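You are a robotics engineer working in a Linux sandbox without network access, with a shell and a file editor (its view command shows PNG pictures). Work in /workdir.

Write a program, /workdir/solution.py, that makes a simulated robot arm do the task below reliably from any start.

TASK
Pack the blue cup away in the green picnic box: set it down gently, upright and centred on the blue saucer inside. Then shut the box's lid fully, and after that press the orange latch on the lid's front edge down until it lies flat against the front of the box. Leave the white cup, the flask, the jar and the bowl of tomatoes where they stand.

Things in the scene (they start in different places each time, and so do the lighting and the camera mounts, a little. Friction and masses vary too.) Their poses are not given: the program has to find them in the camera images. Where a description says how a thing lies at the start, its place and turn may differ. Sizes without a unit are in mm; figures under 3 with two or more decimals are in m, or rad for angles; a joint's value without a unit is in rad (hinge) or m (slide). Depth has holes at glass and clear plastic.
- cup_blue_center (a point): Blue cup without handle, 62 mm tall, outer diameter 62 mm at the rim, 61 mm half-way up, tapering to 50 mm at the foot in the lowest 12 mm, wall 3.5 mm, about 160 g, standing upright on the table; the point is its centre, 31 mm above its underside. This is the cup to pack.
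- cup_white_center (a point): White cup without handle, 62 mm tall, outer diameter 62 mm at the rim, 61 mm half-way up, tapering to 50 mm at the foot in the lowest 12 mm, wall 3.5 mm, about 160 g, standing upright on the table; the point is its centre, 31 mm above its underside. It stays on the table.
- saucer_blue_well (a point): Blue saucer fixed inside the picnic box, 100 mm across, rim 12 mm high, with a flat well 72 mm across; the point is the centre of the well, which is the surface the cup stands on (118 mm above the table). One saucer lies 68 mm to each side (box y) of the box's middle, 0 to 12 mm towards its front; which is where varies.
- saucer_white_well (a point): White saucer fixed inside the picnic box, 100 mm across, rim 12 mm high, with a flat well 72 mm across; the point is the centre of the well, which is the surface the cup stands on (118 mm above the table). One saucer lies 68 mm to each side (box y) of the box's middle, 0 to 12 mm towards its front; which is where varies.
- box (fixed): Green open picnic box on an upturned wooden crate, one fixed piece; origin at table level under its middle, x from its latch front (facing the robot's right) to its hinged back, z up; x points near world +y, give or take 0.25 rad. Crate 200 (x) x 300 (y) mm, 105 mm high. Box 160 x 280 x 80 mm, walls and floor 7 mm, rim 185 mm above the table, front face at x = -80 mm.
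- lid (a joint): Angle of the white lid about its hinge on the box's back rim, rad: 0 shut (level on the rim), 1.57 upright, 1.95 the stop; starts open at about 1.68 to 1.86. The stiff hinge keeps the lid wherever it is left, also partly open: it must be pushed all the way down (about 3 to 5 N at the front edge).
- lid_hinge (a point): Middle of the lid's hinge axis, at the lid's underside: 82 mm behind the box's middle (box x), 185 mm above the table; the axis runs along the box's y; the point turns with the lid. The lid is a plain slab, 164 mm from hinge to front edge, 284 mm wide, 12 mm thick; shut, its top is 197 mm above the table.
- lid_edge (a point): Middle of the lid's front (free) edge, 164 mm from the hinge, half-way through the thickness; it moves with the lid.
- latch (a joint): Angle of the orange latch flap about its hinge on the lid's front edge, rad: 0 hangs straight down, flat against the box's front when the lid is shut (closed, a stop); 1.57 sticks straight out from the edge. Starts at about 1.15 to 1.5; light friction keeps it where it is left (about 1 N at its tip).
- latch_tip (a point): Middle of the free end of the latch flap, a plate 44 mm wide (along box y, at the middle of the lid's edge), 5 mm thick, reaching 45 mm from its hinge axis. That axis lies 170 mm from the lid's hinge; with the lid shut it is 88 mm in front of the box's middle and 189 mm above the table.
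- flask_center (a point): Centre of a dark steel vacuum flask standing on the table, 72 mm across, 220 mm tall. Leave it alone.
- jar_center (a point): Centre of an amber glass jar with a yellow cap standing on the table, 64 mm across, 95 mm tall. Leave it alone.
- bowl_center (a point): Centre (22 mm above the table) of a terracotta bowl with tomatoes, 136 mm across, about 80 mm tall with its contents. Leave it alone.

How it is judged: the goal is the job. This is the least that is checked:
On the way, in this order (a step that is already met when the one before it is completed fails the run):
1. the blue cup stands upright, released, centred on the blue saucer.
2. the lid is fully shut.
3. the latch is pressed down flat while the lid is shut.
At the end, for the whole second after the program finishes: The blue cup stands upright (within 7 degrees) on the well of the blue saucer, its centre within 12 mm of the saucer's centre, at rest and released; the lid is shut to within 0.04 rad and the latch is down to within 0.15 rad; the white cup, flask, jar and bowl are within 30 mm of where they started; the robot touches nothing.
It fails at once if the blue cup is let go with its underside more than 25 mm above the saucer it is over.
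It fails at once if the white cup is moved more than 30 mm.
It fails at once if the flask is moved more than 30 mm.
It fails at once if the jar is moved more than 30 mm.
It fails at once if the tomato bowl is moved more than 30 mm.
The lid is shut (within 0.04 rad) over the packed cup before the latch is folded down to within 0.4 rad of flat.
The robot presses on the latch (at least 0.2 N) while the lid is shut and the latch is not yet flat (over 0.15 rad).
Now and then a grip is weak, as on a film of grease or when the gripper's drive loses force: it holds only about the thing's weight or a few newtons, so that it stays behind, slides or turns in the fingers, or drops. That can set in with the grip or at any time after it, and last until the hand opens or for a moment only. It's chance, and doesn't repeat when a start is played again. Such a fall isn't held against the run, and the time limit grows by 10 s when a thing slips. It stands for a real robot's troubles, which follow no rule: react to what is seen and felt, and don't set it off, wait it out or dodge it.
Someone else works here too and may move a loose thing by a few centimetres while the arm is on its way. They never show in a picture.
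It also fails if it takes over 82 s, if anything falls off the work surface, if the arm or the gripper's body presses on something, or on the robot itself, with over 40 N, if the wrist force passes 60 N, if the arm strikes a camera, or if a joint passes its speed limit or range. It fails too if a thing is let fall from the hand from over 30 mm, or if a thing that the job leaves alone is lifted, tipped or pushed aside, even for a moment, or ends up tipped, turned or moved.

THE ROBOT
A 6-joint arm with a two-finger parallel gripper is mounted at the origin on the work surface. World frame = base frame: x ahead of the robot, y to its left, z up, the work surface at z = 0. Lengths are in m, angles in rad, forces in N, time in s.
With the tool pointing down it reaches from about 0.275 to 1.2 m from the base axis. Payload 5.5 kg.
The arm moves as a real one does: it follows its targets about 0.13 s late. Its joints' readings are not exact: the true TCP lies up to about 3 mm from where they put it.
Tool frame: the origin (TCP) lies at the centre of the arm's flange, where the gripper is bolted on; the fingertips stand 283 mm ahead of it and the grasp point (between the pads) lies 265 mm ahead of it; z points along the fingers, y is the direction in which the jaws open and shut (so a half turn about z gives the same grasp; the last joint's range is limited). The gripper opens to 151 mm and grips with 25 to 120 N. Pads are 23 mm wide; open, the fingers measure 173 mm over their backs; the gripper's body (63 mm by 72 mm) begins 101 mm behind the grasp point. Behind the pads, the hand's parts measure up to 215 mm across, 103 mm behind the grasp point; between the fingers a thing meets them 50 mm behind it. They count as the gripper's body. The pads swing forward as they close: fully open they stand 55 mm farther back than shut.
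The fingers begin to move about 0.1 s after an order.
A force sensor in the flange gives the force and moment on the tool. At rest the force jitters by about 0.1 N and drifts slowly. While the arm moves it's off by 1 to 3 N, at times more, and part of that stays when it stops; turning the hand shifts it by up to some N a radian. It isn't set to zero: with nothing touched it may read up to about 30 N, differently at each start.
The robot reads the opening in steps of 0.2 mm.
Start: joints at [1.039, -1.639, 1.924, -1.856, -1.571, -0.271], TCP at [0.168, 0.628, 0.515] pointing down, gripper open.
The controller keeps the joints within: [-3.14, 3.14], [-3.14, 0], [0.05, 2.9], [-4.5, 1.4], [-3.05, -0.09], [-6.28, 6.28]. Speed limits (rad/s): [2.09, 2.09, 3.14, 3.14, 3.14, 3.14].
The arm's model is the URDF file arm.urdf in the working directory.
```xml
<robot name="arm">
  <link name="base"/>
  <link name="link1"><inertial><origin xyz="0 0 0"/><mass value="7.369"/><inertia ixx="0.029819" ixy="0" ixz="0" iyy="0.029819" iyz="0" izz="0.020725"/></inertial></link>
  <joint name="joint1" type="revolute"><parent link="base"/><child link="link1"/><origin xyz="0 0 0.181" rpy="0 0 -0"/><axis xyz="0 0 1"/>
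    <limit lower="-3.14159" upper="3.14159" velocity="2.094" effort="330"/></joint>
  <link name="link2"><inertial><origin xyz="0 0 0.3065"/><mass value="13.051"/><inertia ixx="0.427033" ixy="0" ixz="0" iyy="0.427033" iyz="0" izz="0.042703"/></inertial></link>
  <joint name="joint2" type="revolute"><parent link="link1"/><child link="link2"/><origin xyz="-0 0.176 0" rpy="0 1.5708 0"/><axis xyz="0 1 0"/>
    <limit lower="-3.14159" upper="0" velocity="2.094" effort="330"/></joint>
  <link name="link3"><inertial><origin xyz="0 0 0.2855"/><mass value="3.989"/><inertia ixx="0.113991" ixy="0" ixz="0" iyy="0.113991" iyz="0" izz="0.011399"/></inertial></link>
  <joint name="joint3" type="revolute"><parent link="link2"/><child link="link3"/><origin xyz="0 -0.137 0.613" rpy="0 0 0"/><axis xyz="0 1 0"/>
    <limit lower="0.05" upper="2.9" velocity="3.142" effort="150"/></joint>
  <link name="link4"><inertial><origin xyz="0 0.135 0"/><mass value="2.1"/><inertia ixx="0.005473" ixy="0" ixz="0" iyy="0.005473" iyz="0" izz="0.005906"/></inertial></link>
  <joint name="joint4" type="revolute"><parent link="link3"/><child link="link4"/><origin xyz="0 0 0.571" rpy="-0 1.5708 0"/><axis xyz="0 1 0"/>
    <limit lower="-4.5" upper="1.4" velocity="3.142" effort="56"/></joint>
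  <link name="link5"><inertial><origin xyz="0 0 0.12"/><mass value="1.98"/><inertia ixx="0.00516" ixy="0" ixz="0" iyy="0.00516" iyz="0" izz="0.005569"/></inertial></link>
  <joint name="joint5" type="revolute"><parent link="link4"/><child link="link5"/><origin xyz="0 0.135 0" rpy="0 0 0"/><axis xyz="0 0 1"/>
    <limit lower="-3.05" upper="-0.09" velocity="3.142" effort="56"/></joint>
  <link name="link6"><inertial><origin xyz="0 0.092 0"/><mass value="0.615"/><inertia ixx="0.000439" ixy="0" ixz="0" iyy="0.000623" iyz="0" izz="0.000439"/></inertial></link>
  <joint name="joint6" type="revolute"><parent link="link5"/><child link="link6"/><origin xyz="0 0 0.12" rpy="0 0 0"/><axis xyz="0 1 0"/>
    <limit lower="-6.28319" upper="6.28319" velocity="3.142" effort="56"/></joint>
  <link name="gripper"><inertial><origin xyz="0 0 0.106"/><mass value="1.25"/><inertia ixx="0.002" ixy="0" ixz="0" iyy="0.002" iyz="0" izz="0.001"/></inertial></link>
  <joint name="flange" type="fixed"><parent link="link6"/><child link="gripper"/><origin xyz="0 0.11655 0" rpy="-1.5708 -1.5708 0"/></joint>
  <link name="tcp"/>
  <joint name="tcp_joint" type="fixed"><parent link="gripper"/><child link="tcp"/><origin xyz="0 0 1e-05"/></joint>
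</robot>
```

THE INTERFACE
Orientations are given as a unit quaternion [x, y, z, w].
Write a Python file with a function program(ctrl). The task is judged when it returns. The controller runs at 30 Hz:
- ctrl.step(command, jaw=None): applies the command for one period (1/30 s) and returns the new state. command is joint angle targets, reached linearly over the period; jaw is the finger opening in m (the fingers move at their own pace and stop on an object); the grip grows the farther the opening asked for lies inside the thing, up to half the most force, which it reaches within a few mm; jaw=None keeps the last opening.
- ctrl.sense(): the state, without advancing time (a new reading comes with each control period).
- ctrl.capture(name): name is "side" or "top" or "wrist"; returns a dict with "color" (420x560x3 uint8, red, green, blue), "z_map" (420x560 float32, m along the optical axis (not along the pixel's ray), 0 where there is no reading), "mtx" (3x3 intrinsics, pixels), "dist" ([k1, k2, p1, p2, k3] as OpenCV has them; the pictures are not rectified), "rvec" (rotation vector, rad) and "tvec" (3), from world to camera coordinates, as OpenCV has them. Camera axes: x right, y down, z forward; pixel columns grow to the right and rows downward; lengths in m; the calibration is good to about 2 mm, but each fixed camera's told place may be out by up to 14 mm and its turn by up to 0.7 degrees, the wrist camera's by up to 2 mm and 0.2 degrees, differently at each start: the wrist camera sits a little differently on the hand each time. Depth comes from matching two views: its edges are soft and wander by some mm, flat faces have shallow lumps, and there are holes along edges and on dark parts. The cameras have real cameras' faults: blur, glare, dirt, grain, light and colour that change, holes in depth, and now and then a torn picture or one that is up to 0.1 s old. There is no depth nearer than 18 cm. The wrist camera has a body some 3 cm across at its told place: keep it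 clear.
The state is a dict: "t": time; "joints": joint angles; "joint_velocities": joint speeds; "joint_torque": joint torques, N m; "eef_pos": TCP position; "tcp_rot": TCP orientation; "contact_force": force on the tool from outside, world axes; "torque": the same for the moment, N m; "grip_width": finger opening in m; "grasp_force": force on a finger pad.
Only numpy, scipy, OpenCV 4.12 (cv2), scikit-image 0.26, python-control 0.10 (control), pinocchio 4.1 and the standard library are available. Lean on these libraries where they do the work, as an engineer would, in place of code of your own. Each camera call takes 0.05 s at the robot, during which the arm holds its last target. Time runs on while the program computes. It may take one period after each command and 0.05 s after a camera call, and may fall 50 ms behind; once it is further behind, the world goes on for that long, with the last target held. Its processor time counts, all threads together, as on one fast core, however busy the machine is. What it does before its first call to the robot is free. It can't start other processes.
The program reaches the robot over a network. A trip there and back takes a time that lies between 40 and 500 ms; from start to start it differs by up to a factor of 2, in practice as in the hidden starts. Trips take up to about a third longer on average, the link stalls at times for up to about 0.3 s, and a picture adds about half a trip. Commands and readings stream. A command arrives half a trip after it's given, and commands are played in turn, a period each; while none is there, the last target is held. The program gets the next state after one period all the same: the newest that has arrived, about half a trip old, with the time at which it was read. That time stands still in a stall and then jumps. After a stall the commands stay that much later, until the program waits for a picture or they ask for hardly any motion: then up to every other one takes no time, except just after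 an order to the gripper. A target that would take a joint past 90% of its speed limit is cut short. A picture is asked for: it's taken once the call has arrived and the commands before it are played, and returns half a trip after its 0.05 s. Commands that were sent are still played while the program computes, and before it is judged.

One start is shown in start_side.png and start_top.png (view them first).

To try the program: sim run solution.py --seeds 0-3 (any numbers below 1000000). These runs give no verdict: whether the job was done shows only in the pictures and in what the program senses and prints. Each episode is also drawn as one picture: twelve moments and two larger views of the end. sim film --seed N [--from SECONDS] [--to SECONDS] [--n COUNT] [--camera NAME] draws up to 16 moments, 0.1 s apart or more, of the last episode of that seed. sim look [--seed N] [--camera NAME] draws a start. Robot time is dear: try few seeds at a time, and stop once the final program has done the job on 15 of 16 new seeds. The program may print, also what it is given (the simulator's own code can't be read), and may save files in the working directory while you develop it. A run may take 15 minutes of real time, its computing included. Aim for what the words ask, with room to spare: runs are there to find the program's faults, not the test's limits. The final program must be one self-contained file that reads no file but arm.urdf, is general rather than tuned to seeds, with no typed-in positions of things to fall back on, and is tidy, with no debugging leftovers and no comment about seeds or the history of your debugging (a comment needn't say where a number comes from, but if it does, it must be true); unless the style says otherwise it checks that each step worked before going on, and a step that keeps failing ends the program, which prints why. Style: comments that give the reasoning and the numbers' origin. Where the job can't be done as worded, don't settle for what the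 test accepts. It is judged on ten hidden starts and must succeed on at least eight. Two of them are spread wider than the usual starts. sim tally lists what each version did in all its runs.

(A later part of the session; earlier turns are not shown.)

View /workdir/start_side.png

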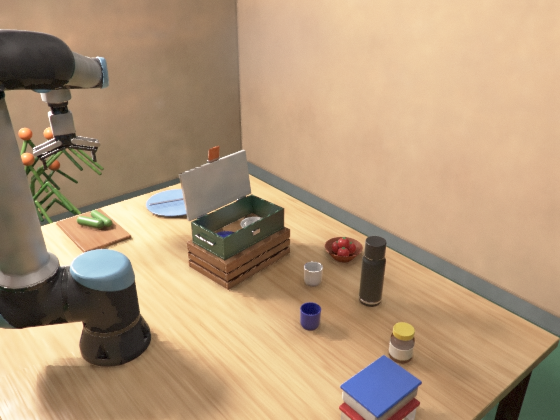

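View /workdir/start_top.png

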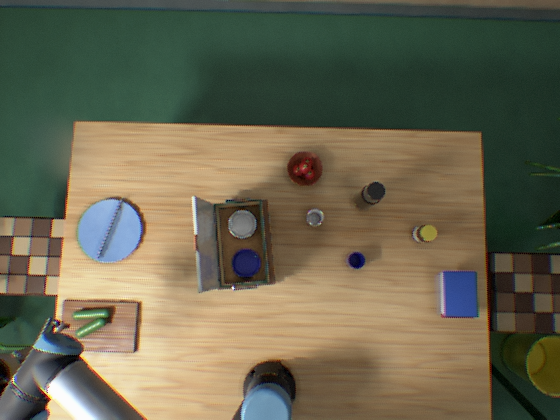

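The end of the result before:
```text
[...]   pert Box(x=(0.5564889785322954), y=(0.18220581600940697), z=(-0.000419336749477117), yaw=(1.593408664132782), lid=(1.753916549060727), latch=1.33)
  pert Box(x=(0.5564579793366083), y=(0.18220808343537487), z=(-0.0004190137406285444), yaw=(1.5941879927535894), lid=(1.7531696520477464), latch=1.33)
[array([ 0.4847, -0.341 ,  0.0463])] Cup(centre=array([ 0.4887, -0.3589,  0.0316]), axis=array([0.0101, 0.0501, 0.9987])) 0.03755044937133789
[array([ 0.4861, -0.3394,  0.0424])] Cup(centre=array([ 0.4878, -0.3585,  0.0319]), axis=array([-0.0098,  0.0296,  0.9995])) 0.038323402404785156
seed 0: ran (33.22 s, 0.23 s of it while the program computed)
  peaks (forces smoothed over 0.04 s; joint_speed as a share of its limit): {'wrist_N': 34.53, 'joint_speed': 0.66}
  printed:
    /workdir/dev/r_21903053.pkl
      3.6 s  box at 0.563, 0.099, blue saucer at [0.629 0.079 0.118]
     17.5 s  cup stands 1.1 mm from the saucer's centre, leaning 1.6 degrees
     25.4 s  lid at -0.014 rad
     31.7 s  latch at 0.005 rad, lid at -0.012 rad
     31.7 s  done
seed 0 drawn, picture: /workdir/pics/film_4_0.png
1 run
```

```bash
cd /workdir; cat > dev/v3.py <<'E'
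import sys;sys.path.insert(0,'dev');from t1 import *
import matplotlib; matplotlib.use('Agg'); import matplotlib.pyplot as plt
fn=sys.argv[1] if len(sys.argv)>1 else sorted(glob.glob('dev/r_*.pkl'))[-1]
log,st=pickle.load(open(fn,'rb'))
arm=Arm(Fake(st[0][2]))
t=np.array([s['t'] for _,_,s in st]);f,a=plt.subplots(3,1,figsize=(20,11),sharex=True)
a[0].plot(t,[s['contact_force'] for _,_,s in st],'.-',ms=3);a[1].plot(t,[arm.forward(s['joints'])[0] for _,_,s in st]);a[2].plot(t,[[1000*s['grip_width'],s['grasp_force']] for _,_,s in st])
for x in a:x.grid()
for l in log:a[1].axvline(l[3]['t'],c='k',lw=.5)
if len(sys.argv)>2:a[0].set_xlim(float(sys.argv[2]),float(sys.argv[3]))
plt.tight_layout();plt.savefig('dev/a.png',dpi=85)
ims=[cv2.putText(l[2]['color'][...,::-1].copy(),'%d %.1f'%(i,l[3]['t']),(5,30),0,1,(0,0,255),2) for i,l in enumerate(log)]
n=4 if len(ims)<=16 else 6
while len(ims)%n:ims.append(0*ims[0])
im=np.vstack([np.hstack(ims[i:i+n]) for i in range(0,len(ims),n)]);k=1900/im.shape[1];cv2.imwrite('dev/b.png',cv2.resize(im,None,fx=k,fy=k,interpolation=cv2.INTER_AREA))
E
python3 dev/v3.py
```

View /workdir/dev/a.png

View /workdir/dev/b.png

View /workdir/pics/film_4_0.png

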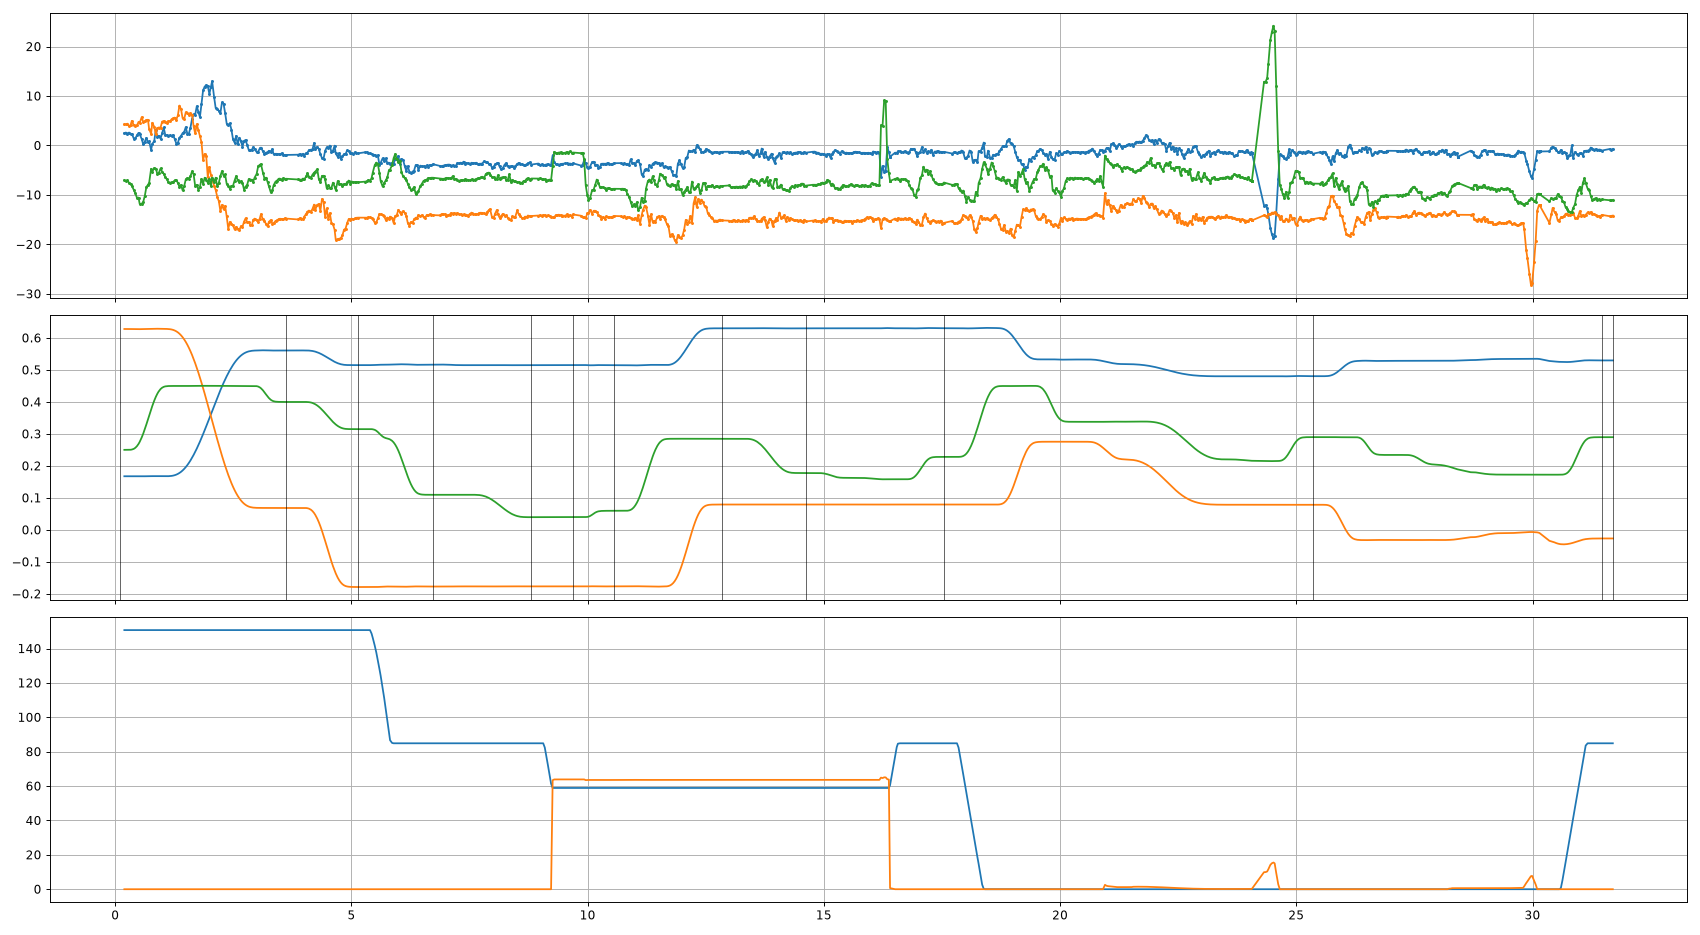

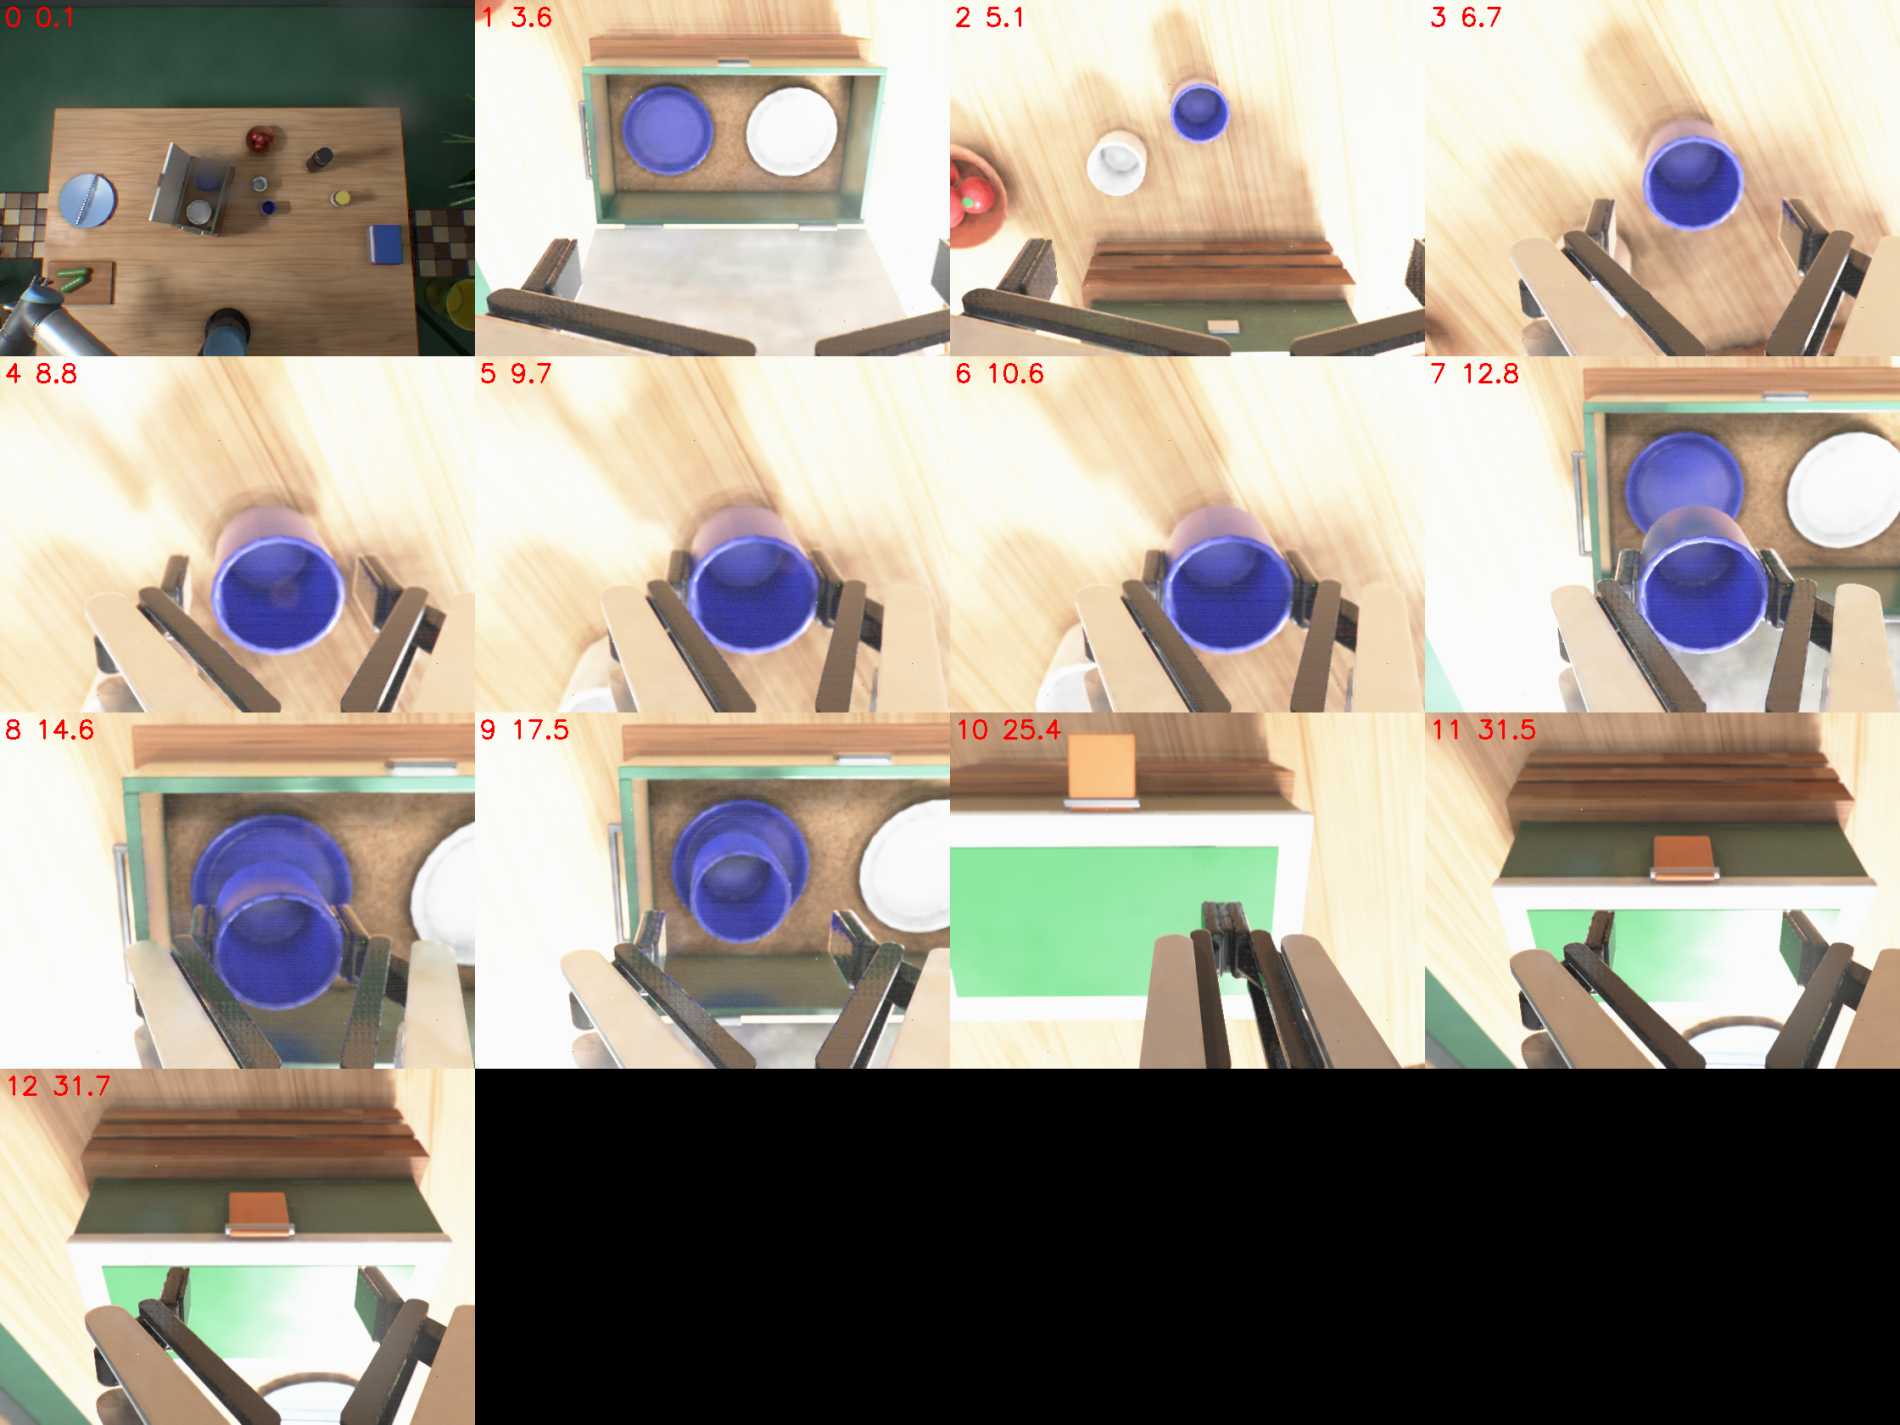

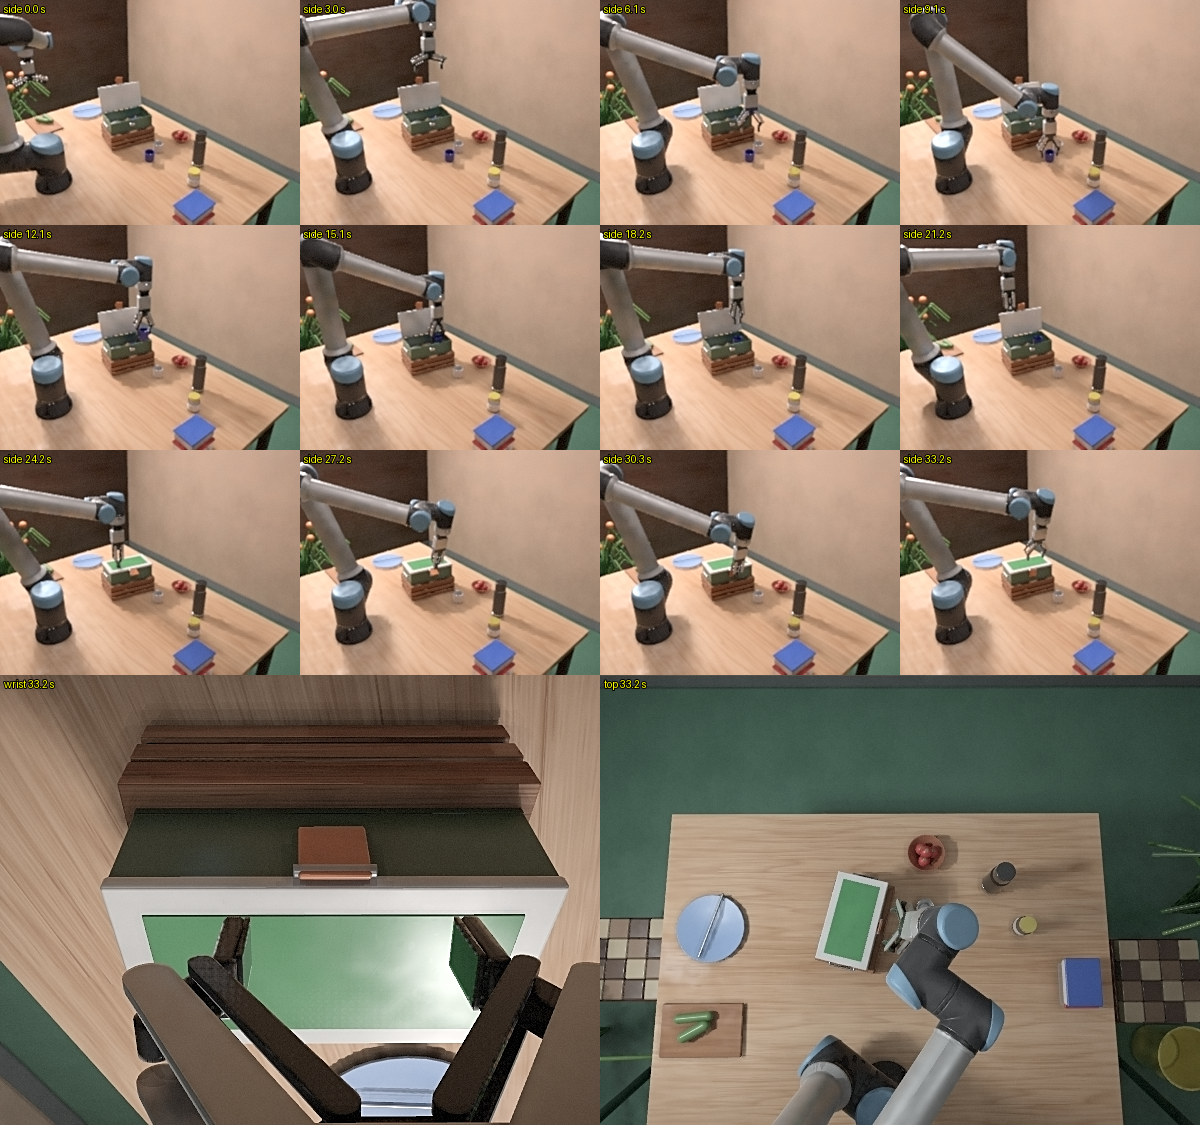

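```bash
cd /workdir; cat > dev/v4.py <<'E'
import sys;sys.path.insert(0,'dev');from t1 import *
log,st=pickle.load(open(sys.argv[1],'rb'));arm=Arm(Fake(st[0][2]))
for a,b in [(15.9,16.5),(23.7,24.7),(29.6,30.15)]:
    for q,j,s in st:
        if a<s['t']<b: print(round(s['t'],3),(1000*arm.forward(q)[0]).round(2),(1000*arm.forward(s['joints'])[0]).round(2),s['contact_force'].round(1))
    print()
E
python3 dev/v4.py dev/r_21903053.pkl
```

```text
15.908 [630.33  79.29 159.99] [630.24  79.3  161.78] [ -1.5 -14.6  -8.2]
15.942 [630.33  79.29 159.59] [630.26  79.28 161.4 ] [ -1.5 -14.6  -8.2]
15.975 [630.33  79.29 159.19] [630.25  79.31 160.98] [ -1.6 -14.5  -8.1]
16.008 [630.33  79.29 158.79] [630.26  79.28 160.65] [ -1.7 -14.7  -7.6]
16.042 [630.33  79.29 158.39] [630.22  79.3  160.19] [ -1.2 -15.3  -7.8]
16.075 [630.33  79.29 157.99] [630.19  79.3  159.74] [ -1.3 -14.9  -7.8]
16.108 [630.33  79.29 157.59] [630.24  79.31 159.42] [ -1.5 -14.9  -7.9]
16.142 [630.33  79.29 157.19] [630.22  79.32 159.  ] [ -1.3 -14.7  -8. ]
16.175 [630.33  79.29 156.79] [630.24  79.29 158.61] [ -1.5 -14.9  -7.9]
16.208 [630.33  79.29 156.39] [630.25  79.31 158.26] [ -6.3 -16.7   4.1]
16.242 [630.25  79.31 158.26] [630.45  79.28 158.15] [ -4.1 -14.9   4. ]
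16.275 [630.25  79.31 158.26] [630.76  79.21 158.1 ] [ -5.3 -14.7   9.1]
16.308 [630.25  79.31 158.26] [630.92  79.2  158.09] [ -5.2 -14.9   8.9]
16.342 [630.25  79.31 158.26] [630.92  79.2  158.21] [ -0.2 -15.1  -2.7]
16.375 [630.25  79.31 158.26] [630.73  79.28 158.26] [ -1.4 -15.4  -5.6]
16.4 [630.25  79.31 158.26] [630.59  79.28 158.26] [ -2.3 -15.3  -7.2]
16.4 [630.25  79.31 158.26] [630.59  79.28 158.26] [ -2.3 -15.3  -7.2]
16.4 [630.25  79.31 158.26] [630.59  79.28 158.26] [ -2.3 -15.3  -7.2]

23.717 [480.21  78.61 218.21] [480.22  78.61 219.9 ] [ -1.9 -14.8  -5.9]
23.75 [480.21  78.61 217.81] [480.23  78.63 219.63] [ -2.  -14.8  -6.2]
23.783 [480.21  78.61 217.41] [480.27  78.6  219.32] [ -1.1 -14.9  -5.9]
23.817 [480.21  78.61 217.01] [480.21  78.59 218.92] [ -1.1 -15.2  -6.5]
23.85 [480.21  78.61 216.61] [480.24  78.63 218.57] [ -1.2 -14.9  -6.4]
23.883 [480.21  78.61 216.21] [480.29  78.55 218.21] [ -1.3 -15.2  -6.6]
23.917 [480.21  78.61 215.81] [480.25  78.56 217.76] [ -1.3 -15.4  -6.7]
23.95 [480.21  78.61 215.41] [480.24  78.59 217.36] [ -0.9 -15.2  -6.7]
23.983 [480.21  78.61 215.01] [480.26  78.58 217.02] [ -1.4 -15.2  -6.5]
24.017 [480.21  78.61 214.61] [480.24  78.61 216.56] [ -1.6 -14.9  -7. ]
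24.05 [480.21  78.61 214.21] [480.22  78.58 216.14] [ -1.4 -14.9  -7. ]
24.058 [480.21  78.61 213.81] [480.2   78.62 216.02] [ -1.4 -15.2  -7.2]
24.058 [480.21  78.61 213.52] [480.2   78.62 216.02] [ -1.4 -15.2  -7.2]
24.058 [480.21  78.61 213.52] [480.2   78.62 216.02] [ -1.4 -15.2  -7.2]
24.058 [480.21  78.61 213.52] [480.2   78.62 216.02] [ -1.4 -15.2  -7.2]
24.058 [480.21  78.61 213.52] [480.2   78.62 216.02] [ -1.4 -15.2  -7.2]
24.058 [480.21  78.61 213.52] [480.2   78.62 216.02] [ -1.4 -15.2  -7.2]
24.058 [480.21  78.61 213.52] [480.2   78.62 216.02] [ -1.4 -15.2  -7.2]
24.317 [480.21  78.61 213.52] [480.46  78.54 215.21] [-12.1 -14.1  12.9]
24.35 [480.46  78.54 215.21] [480.49  78.5  215.19] [-12.1 -14.2  12.9]
24.383 [480.47  78.53 215.41] [480.43  78.51 215.12] [-12.7 -14.4  13.7]
24.408 [480.48  78.52 216.64] [480.51  78.49 215.15] [-13.9 -13.9  16.4]
24.45 [480.49  78.5  219.53] [480.52  78.48 215.09] [-16.6 -14.   21.3]
24.483 [480.49  78.5  224.31] [480.51  78.47 215.02] [-18.  -13.6  23. ]
24.517 [480.49  78.5  230.89] [480.54  78.51 215.04] [-18.8 -13.6  24.2]
24.542 [480.49  78.5  238.94] [480.54  78.47 215.05] [-18.3 -13.5  23.1]
24.575 [480.49  78.5  247.94] [480.52  78.52 215.24] [-13.7 -13.8  12. ]
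24.617 [480.49  78.5  257.26] [480.42  78.55 215.41] [ -6.9 -14.   -1.1]
24.65 [480.49  78.5  266.25] [480.39  78.53 215.71] [ -1.8 -14.8  -8. ]
24.683 [480.49  78.5  274.3 ] [480.31  78.57 216.8 ] [ -2.  -14.3  -8.7]

29.633 [534.97  -7.2  172.64] [534.46  -9.33 172.69] [ -1.9 -15.9 -10.8]
29.667 [535.05  -6.9  172.64] [534.52  -8.98 172.66] [ -1.6 -16.  -11.1]
29.7 [535.14  -6.56 172.64] [534.58  -8.65 172.59] [ -1.  -16.1 -11.7]
29.733 [535.23  -6.23 172.64] [534.7   -8.32 172.62] [ -1.3 -15.9 -11.5]
29.767 [535.32  -5.9  172.64] [534.8   -7.92 172.65] [ -1.2 -15.7 -11.7]
29.8 [535.42  -5.51 172.64] [534.89  -7.6  172.62] [ -1.4 -15.6 -11.8]
29.825 [535.51  -5.18 172.64] [534.9   -7.28 172.56] [ -1.5 -16.9 -11.9]
29.867 [535.59  -4.87 172.64] [535.01  -7.08 172.58] [ -3.  -21.2 -11.6]
29.892 [535.01  -7.08 172.58] [535.09  -7.01 172.58] [ -3.7 -22.8 -11.6]
29.933 [534.97  -7.26 172.58] [535.15  -6.79 172.58] [ -5.2 -25.9 -11. ]
29.967 [534.7   -8.4  172.58] [535.2   -6.64 172.55] [ -6.2 -28.2 -10.7]
29.992 [534.03 -11.01 172.58] [535.25  -6.68 172.61] [ -6.5 -27.9 -10.8]
30.033 [532.93 -15.12 172.58] [535.12  -7.08 172.57] [ -4.8 -23.5 -11.1]
30.067 [531.52 -20.41 172.58] [535.02  -7.26 172.58] [ -2.9 -19.3 -11.4]
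30.1 [529.94 -26.34 172.58] [534.82  -7.74 172.52] [ -1.1 -13.2  -9.9]
30.133 [528.36 -32.27 172.58] [534.52  -8.97 172.57] [ -1.3 -12.1  -9.7]
```

```bash
cd /workdir; cat > dev/ed.py <<'E'
s=open('/workdir/solution.py').read()
def rep(a,b):
    global s
    assert s.count(a)==1,(s.count(a),a)
    s=s.replace(a,b)
def save(): open('/workdir/solution.py','w').write(s)
E
python3 - <<'E'
import sys;sys.path.insert(0,'dev');from ed import *
rep('''        The target never leads the measured position by more than 2.5 mm, which bounds the
        overshoot whatever the link's delay or stalls.''','''        Contacts were measured at 15 to 30 N/mm. So the speed is 3 mm/s, and the target never leads
        the measured position by over 1 mm, which bounds the overshoot whatever the link's delay.''')
rep("round((reach / 0.005 + 1.0) / PERIOD)","round(reach / 0.0015 / PERIOD)")
rep("travel + 0.012 * PERIOD, done + 0.0025","travel + 0.003 * PERIOD, done + 0.001")
rep("The last 5 mm, which","The last 4 mm, which")
rep("shifted(rest, 0.005 * UP)","shifted(rest, 0.004 * UP)")
rep("arm.press(-UP, 0.012, 3.0)","arm.press(-UP, 0.010, 2.5)")
rep("arm.press(-UP, 0.012, 13.0)","arm.press(-UP, 0.012, 11.0)")
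rep("arm.press(inwards, 0.012, 6.0)","arm.press(inwards, 0.012, 5.0)")
save()
E
python3 dev/mk.py; sim run dev/rec.py --seeds 1-5
```

```text
seed 1: ran (47.98 s, 0.21 s of it while the program computed)
  peaks (forces smoothed over 0.04 s; joint_speed as a share of its limit): {'wrist_N': 17.05, 'joint_speed': 0.59}
  printed:
    /workdir/dev/r_21968244.pkl
      3.4 s  box at 0.622, 0.198, blue saucer at [0.557 0.176 0.121]
     11.2 s  the cup slides in the fingers; setting it back for a new grip
     29.4 s  cup stands 0.8 mm from the saucer's centre, leaning 2.2 degrees
     39.2 s  lid at -0.014 rad
     46.5 s  latch at 0.017 rad, lid at -0.011 rad
     46.5 s  done
seed 2: ran (39.63 s, 0.22 s of it while the program computed)
  peaks (forces smoothed over 0.04 s; joint_speed as a share of its limit): {'wrist_N': 17.84, 'joint_speed': 0.58}; upsets: ['cup_blue was moved 19 mm at 6.7 s']
  printed:
    /workdir/dev/r_21968144.pkl
      3.8 s  box at 0.621, 0.171, blue saucer at [0.553 0.183 0.119]
      7.3 s  the cup has moved
     22.0 s  cup stands 0.4 mm from the saucer's centre, leaning 2.1 degrees
     31.1 s  lid at -0.010 rad
     38.2 s  latch at -0.006 rad, lid at -0.013 rad
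     38.2 s  done
seed 3: ran (37.62 s, 0.16 s of it while the program computed)
  peaks (forces smoothed over 0.04 s; joint_speed as a share of its limit): {'wrist_N': 16.86, 'joint_speed': 0.63}; upsets: ['cup_blue was moved 25 mm at 6.0 s']
  printed:
    /workdir/dev/r_21968218.pkl
      3.5 s  box at 0.557, 0.182, blue saucer at [0.489 0.17  0.117]
      7.3 s  the cup has moved
     20.5 s  cup stands 0.8 mm from the saucer's centre, leaning 1.4 degrees
     29.0 s  lid at -0.015 rad
     36.2 s  latch at 0.005 rad, lid at -0.013 rad
     36.2 s  done
seed 4: ran (37.48 s, 0.17 s of it while the program computed)
  peaks (forces smoothed over 0.04 s; joint_speed as a share of its limit): {'wrist_N': 18.14, 'joint_speed': 0.64}
  printed:
    /workdir/dev/r_21968380.pkl
      3.7 s  box at 0.625, 0.085, blue saucer at [0.691 0.061 0.115]
     20.5 s  cup stands 0.5 mm from the saucer's centre, leaning 1.7 degrees
     28.6 s  lid at -0.013 rad
     36.0 s  latch at 0.014 rad, lid at -0.019 rad
     36.0 s  done
seed 5: ran (39.82 s, 0.12 s of it while the program computed)
  peaks (forces smoothed over 0.04 s; joint_speed as a share of its limit): {'wrist_N': 17.41, 'joint_speed': 0.65}
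  printed:
    /workdir/dev/r_22012314.pkl
      3.6 s  box at 0.541, 0.254, blue saucer at [0.472 0.252 0.118]
     21.3 s  cup stands 0.4 mm from the saucer's centre, leaning 1.1 degrees
     30.2 s  lid at -0.011 rad
     38.4 s  latch at -0.002 rad, lid at -0.013 rad
     38.4 s  done
seed 1 drawn, picture: /workdir/pics/film_9_1.png
seed 2 drawn, picture: /workdir/pics/film_9_2.png
seed 3 drawn, picture: /workdir/pics/film_9_3.png
seed 4 drawn, picture: /workdir/pics/film_9_4.png
seed 5 drawn, picture: /workdir/pics/film_9_5.png
5 run
```

```bash
cd /workdir; python3 dev/v3.py dev/r_21968244.pkl; sim tally
```

View /workdir/dev/a.png

View /workdir/dev/b.png

```text
version 1, dev/p0.py: 1 runs, on seeds 0; peak wrist force 0 N, highest fall 0 mm, largest shift of a thing to be left alone 0 mm
version 2, dev/p1.py: 2 runs, on seeds 0,3; peak wrist force 3 N, highest fall 0 mm, largest shift of a thing to be left alone 0 mm
version 3, dev/rec.py: 1 runs, on seeds 0; peak wrist force 34 N, highest fall 0 mm, largest shift of a thing to be left alone 0 mm
version 4, dev/rec.py: 5 runs, on seeds 1-5; peak wrist force 18 N, highest fall 0 mm, largest shift of a thing to be left alone 0 mm
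The program as it stands hasn't run.
```

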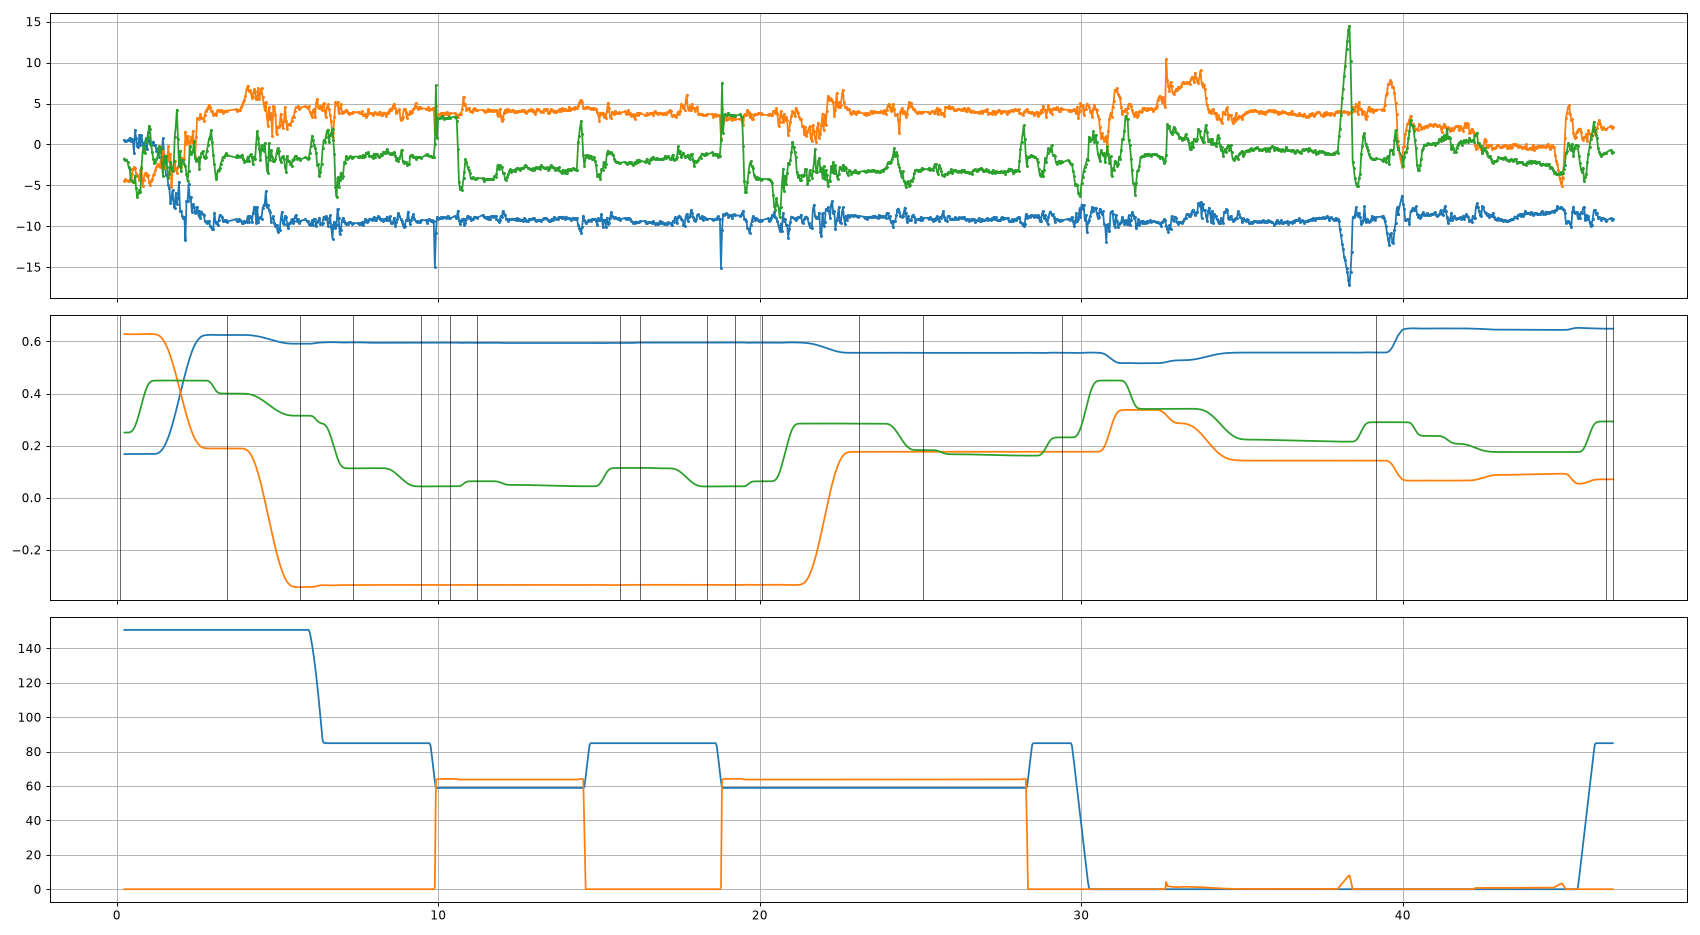

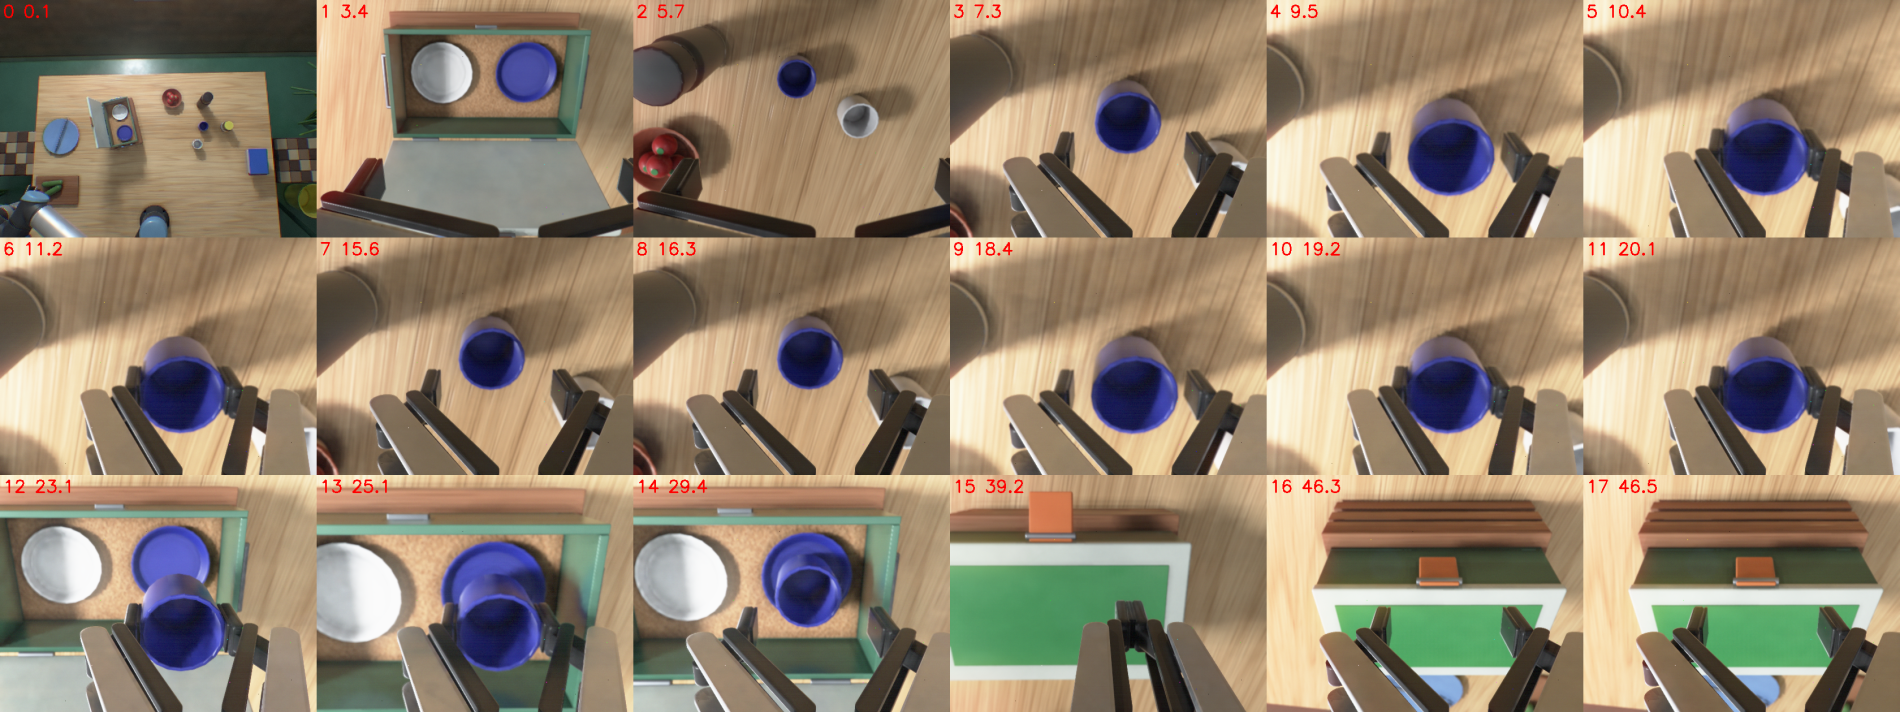

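```bash
cd /workdir; cat > dev/t2.py <<'E'
import sys;sys.path.insert(0,'dev');from t1 import *
import matplotlib; matplotlib.use('Agg'); import matplotlib.pyplot as plt
f,a=plt.subplots(3,4,figsize=(20,14));a=a.ravel();k=0
for fn in sorted(glob.glob('dev/r_*.pkl')):
    log,st=pickle.load(open(fn,'rb'));print(fn)
    b=measure_box(mk(log[1]),rough_box(mk(log[0])))
    for i,l in enumerate(log):
        if l[3]['grasp_force']>20:
            v=mk(l);pose=Arm(Fake(l[3])).pose
            c=measure_cup(v,b,Cup(np.array([0,0,.008]),-UP).in_world(pose))
            if c is None: print(i,None);continue
            h=c.in_hand(pose);print(i,(1000*h.centre).round(1),np.degrees(h.axis[:2]).round(1))
            if '8244' in fn and k<12:
                P=(v.points[v.valid]-pose[:3])@hand_rotation(pose);P=P[(np.abs(P[:,1])<.012)]
                a[k].plot(P[:,0],-P[:,2],'.',ms=1);a[k].axis([-.05,.05,-.06,.04]);a[k].grid();a[k+1].imshow(np.where(v.valid,(v.points-pose[:3])[...,2],np.nan)[120:380,200:460],vmin=-.05,vmax=.03,cmap='turbo');k+=2
plt.tight_layout();plt.savefig('dev/a.png',dpi=85)
E
OMP_NUM_THREADS=1 python3 dev/t2.py
```

View /workdir/dev/a.png

```text
dev/r_21903053.pkl
5 [0.4 0.8 8.1] [-1.5  0.1]
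6 [0.4 0.7 8.7] [-1.2 -0. ]
7 [0.4 0.6 8.9] [-1.4  0.3]
8 [0.3 0.7 8.8] [-1.3 -0. ]
dev/r_21968144.pkl
6 [0.3 0.5 8.4] [-1.8  0.4]
7 [ 0.6  0.6 10.5] [-1.8  0.2]
8 [ 0.5  0.9 10.5] [-1.7 -0.6]
9 [ 0.5  0.6 10.5] [-1.9 -0.2]
dev/r_21968218.pkl
6 [0.4 0.4 8.6] [-1.8 -0.2]
7 [0.3 0.2 9.2] [-1.6  0.2]
8 [0.5 0.3 9. ] [-1.9  0. ]
9 [0.5 0.2 9.1] [-2.   0.3]
dev/r_21968244.pkl
5 [ 0.2 -1.1  8. ] [-1.7 -0.3]
6 [ 0.6 -1.  11.3] [-2.3 -0.3]
10 [ 0.2 -1.1  8.1] [-1.9  0.3]
11 [ 0.2 -0.9 11. ] [-1.7 -0.4]
12 [ 0.4 -1.  11.2] [-2.  0.]
13 [ 0.4 -1.  11. ] [-1.7 -0.5]
dev/r_21968380.pkl
5 [0.1 0.4 7.7] [-2.3  0.7]
6 [0.3 0.4 9.1] [-2.2  0.2]
7 [0.2 0.3 9.1] [-2.   0.4]
8 [0.2 0.3 8.8] [-2.  0.]
dev/r_22012314.pkl
5 [0.2 0.6 8.4] [-1.4  0.4]
6 [ 0.4  0.7 10.3] [-1.6  0.6]
7 [ 0.4  1.  10.2] [-1.8 -0.4]
8 [ 0.3  1.  10.1] [-1.7 -1. ]
```

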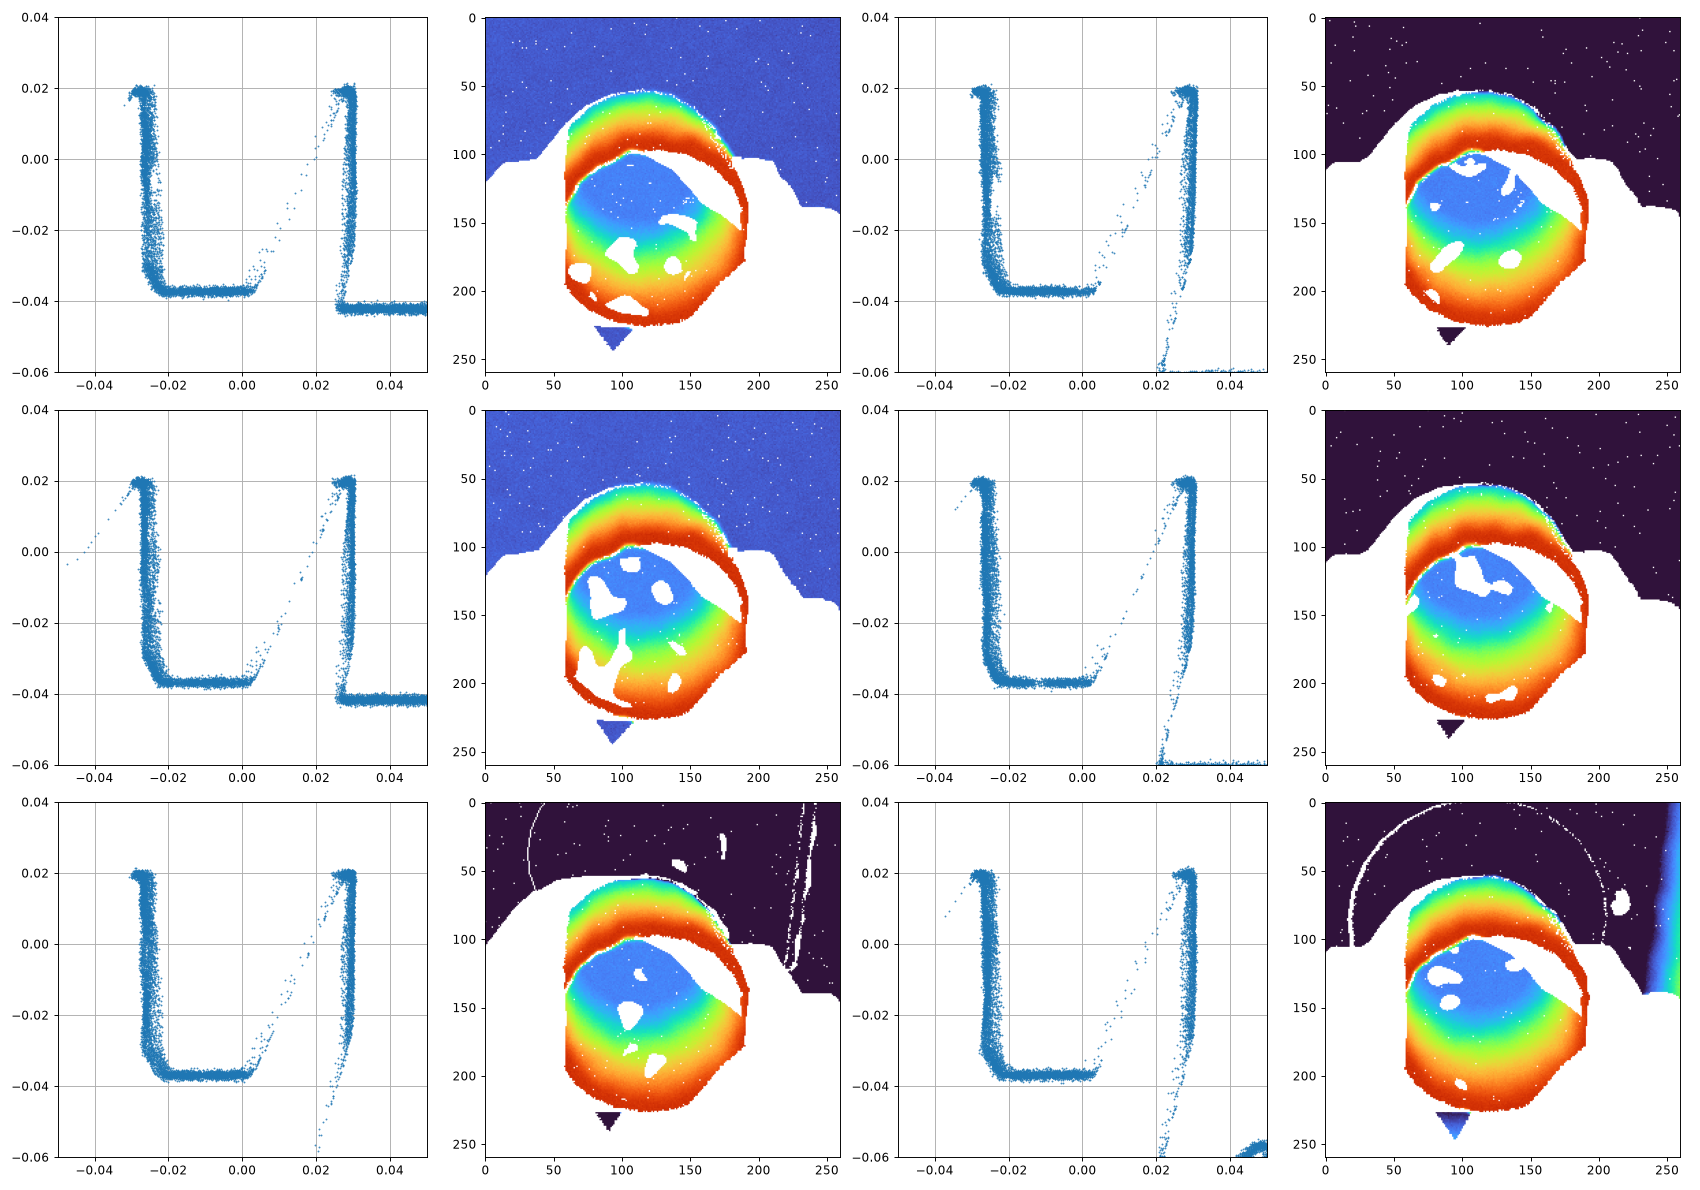

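```bash
cd /workdir; python3 - <<'E'
import sys;sys.path.insert(0,'dev');from ed import *
rep('''CUP_RADIUS = 0.0307          # mean of the straight part of the wall
CUP_WALL = 0.0035
CUP_TAPER = (0.012, 0.0057)  # height of the foot's taper, and the radius it takes off
CUP_FLOOR = 0.006 ''','''CUP_HEIGHTS = (0.0, 0.012, 0.031, 0.062)
CUP_RADII = (0.025, 0.030, 0.0305, 0.031)   # outside, at those heights
CUP_WALL = 0.0035
CUP_FLOOR = 0.005 ''')
rep('''"""Distance to the wall or the floor, on whichever of their sides is turned to the eye."""''','''"""Distance to the rim, or to whichever side of the wall or the floor is turned to the eye."""''')
rep('''        wall_radius = (CUP_RADIUS - CUP_TAPER[1] * np.clip(1 - height / CUP_TAPER[0], 0, 1)
                       - CUP_WALL * ~outer_side)
''','''        wall_radius = np.interp(height, CUP_HEIGHTS, CUP_RADII) - CUP_WALL * ~outer_side
''')
rep('''np.maximum(radius - (CUP_RADIUS - CUP_TAPER[1]), 0))
        return np.minimum(wall, floor)''','''np.maximum(radius - CUP_RADII[0], 0))
        beside_rim = np.abs(radius - CUP_RADII[-1] + CUP_WALL / 2) - CUP_WALL / 2
        rim = np.hypot(along - CUP_HALF_HEIGHT, np.maximum(beside_rim, 0))
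        return np.min([wall, floor, rim], axis=0)''')
rep("WELL + 0.010, 0.006))","WELL + 0.011, 0.010))")
rep("np.linalg.norm(held.centre - gripped.centre) > 0.004","np.linalg.norm(held.centre - gripped.centre) > 0.005")
save()
E
OMP_NUM_THREADS=1 python3 dev/t2.py;OMP_NUM_THREADS=1 python3 dev/t1.py | grep Cup
```

```text
dev/r_21903053.pkl
5 [0.2 0.7 8.6] [0.1 0.4]
6 [0.2 0.7 8.5] [0.1 0.2]
7 [0.2 0.7 8.6] [0.1 0.1]
8 [0.1 0.6 8.4] [-0.   0.3]
dev/r_21968144.pkl
6 [ 0.4  0.6 10.5] [-0.6  0.4]
7 [ 0.3  0.8 10.2] [-0.2  0.4]
8 [ 0.3  0.9 10.2] [ 0.1 -0.5]
9 [ 0.3  0.6 10.2] [-0.2 -0.1]
dev/r_21968218.pkl
6 [0.1 0.3 9. ] [-0.1 -0.1]
7 [0.1 0.4 8.8] [-0.3 -0.2]
8 [0.3 0.2 8.8] [-0.4  0.5]
9 [0.2 0.2 8.8] [-0.3  0.5]
dev/r_21968244.pkl
5 [ 0.1 -1.3  7.7] [-1.4  0.3]
6 [ 0.2 -1.  11.2] [-0.2 -0.1]
10 [ 0.1 -1.2 11.3] [-0.3 -0. ]
11 [ 0.  -1.1 10.8] [-0.1  0.4]
12 [ 0.1 -1.  10.7] [-0.6  0.2]
13 [ 0.2 -1.1 10.9] [0.1 0.2]
dev/r_21968380.pkl
5 [-0.1  0.3  8.8] [-0.5  0.8]
6 [0.  0.6 8.7] [-0.6  0.2]
7 [-0.   0.4  8.7] [-0.7  0.5]
8 [-0.1  0.3  8.5] [-0.6  0. ]
dev/r_22012314.pkl
5 [ 0.2  0.8 10.1] [-0.1  0.2]
6 [ 0.1  0.8 10.1] [-0.2  0.5]
7 [ 0.1  0.9 10. ] [-0.2 -0.1]
8 [ 0.   0.8 10.1] [-0.1 -0.6]
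[array([ 0.5166, -0.1591,  0.0467])] Cup(centre=array([ 0.5167, -0.1769,  0.037 ]), axis=array([-0.0018,  0.0337,  0.9994])) 0.052759408950805664
[array([ 0.515 , -0.1576,  0.0492])] Cup(centre=array([ 0.5154, -0.1768,  0.0309]), axis=array([-0.0175,  0.0013,  0.9998])) 0.05648040771484375
[array([ 0.4848, -0.3401,  0.0477])] Cup(centre=array([ 0.4889, -0.3588,  0.0297]), axis=array([-0.0144,  0.0273,  0.9995])) 0.05625629425048828
[array([ 0.4861, -0.3393,  0.0459])] Cup(centre=array([ 0.4877, -0.3585,  0.0308]), axis=array([-0.0234,  0.0174,  0.9996])) 0.04186296463012695
```

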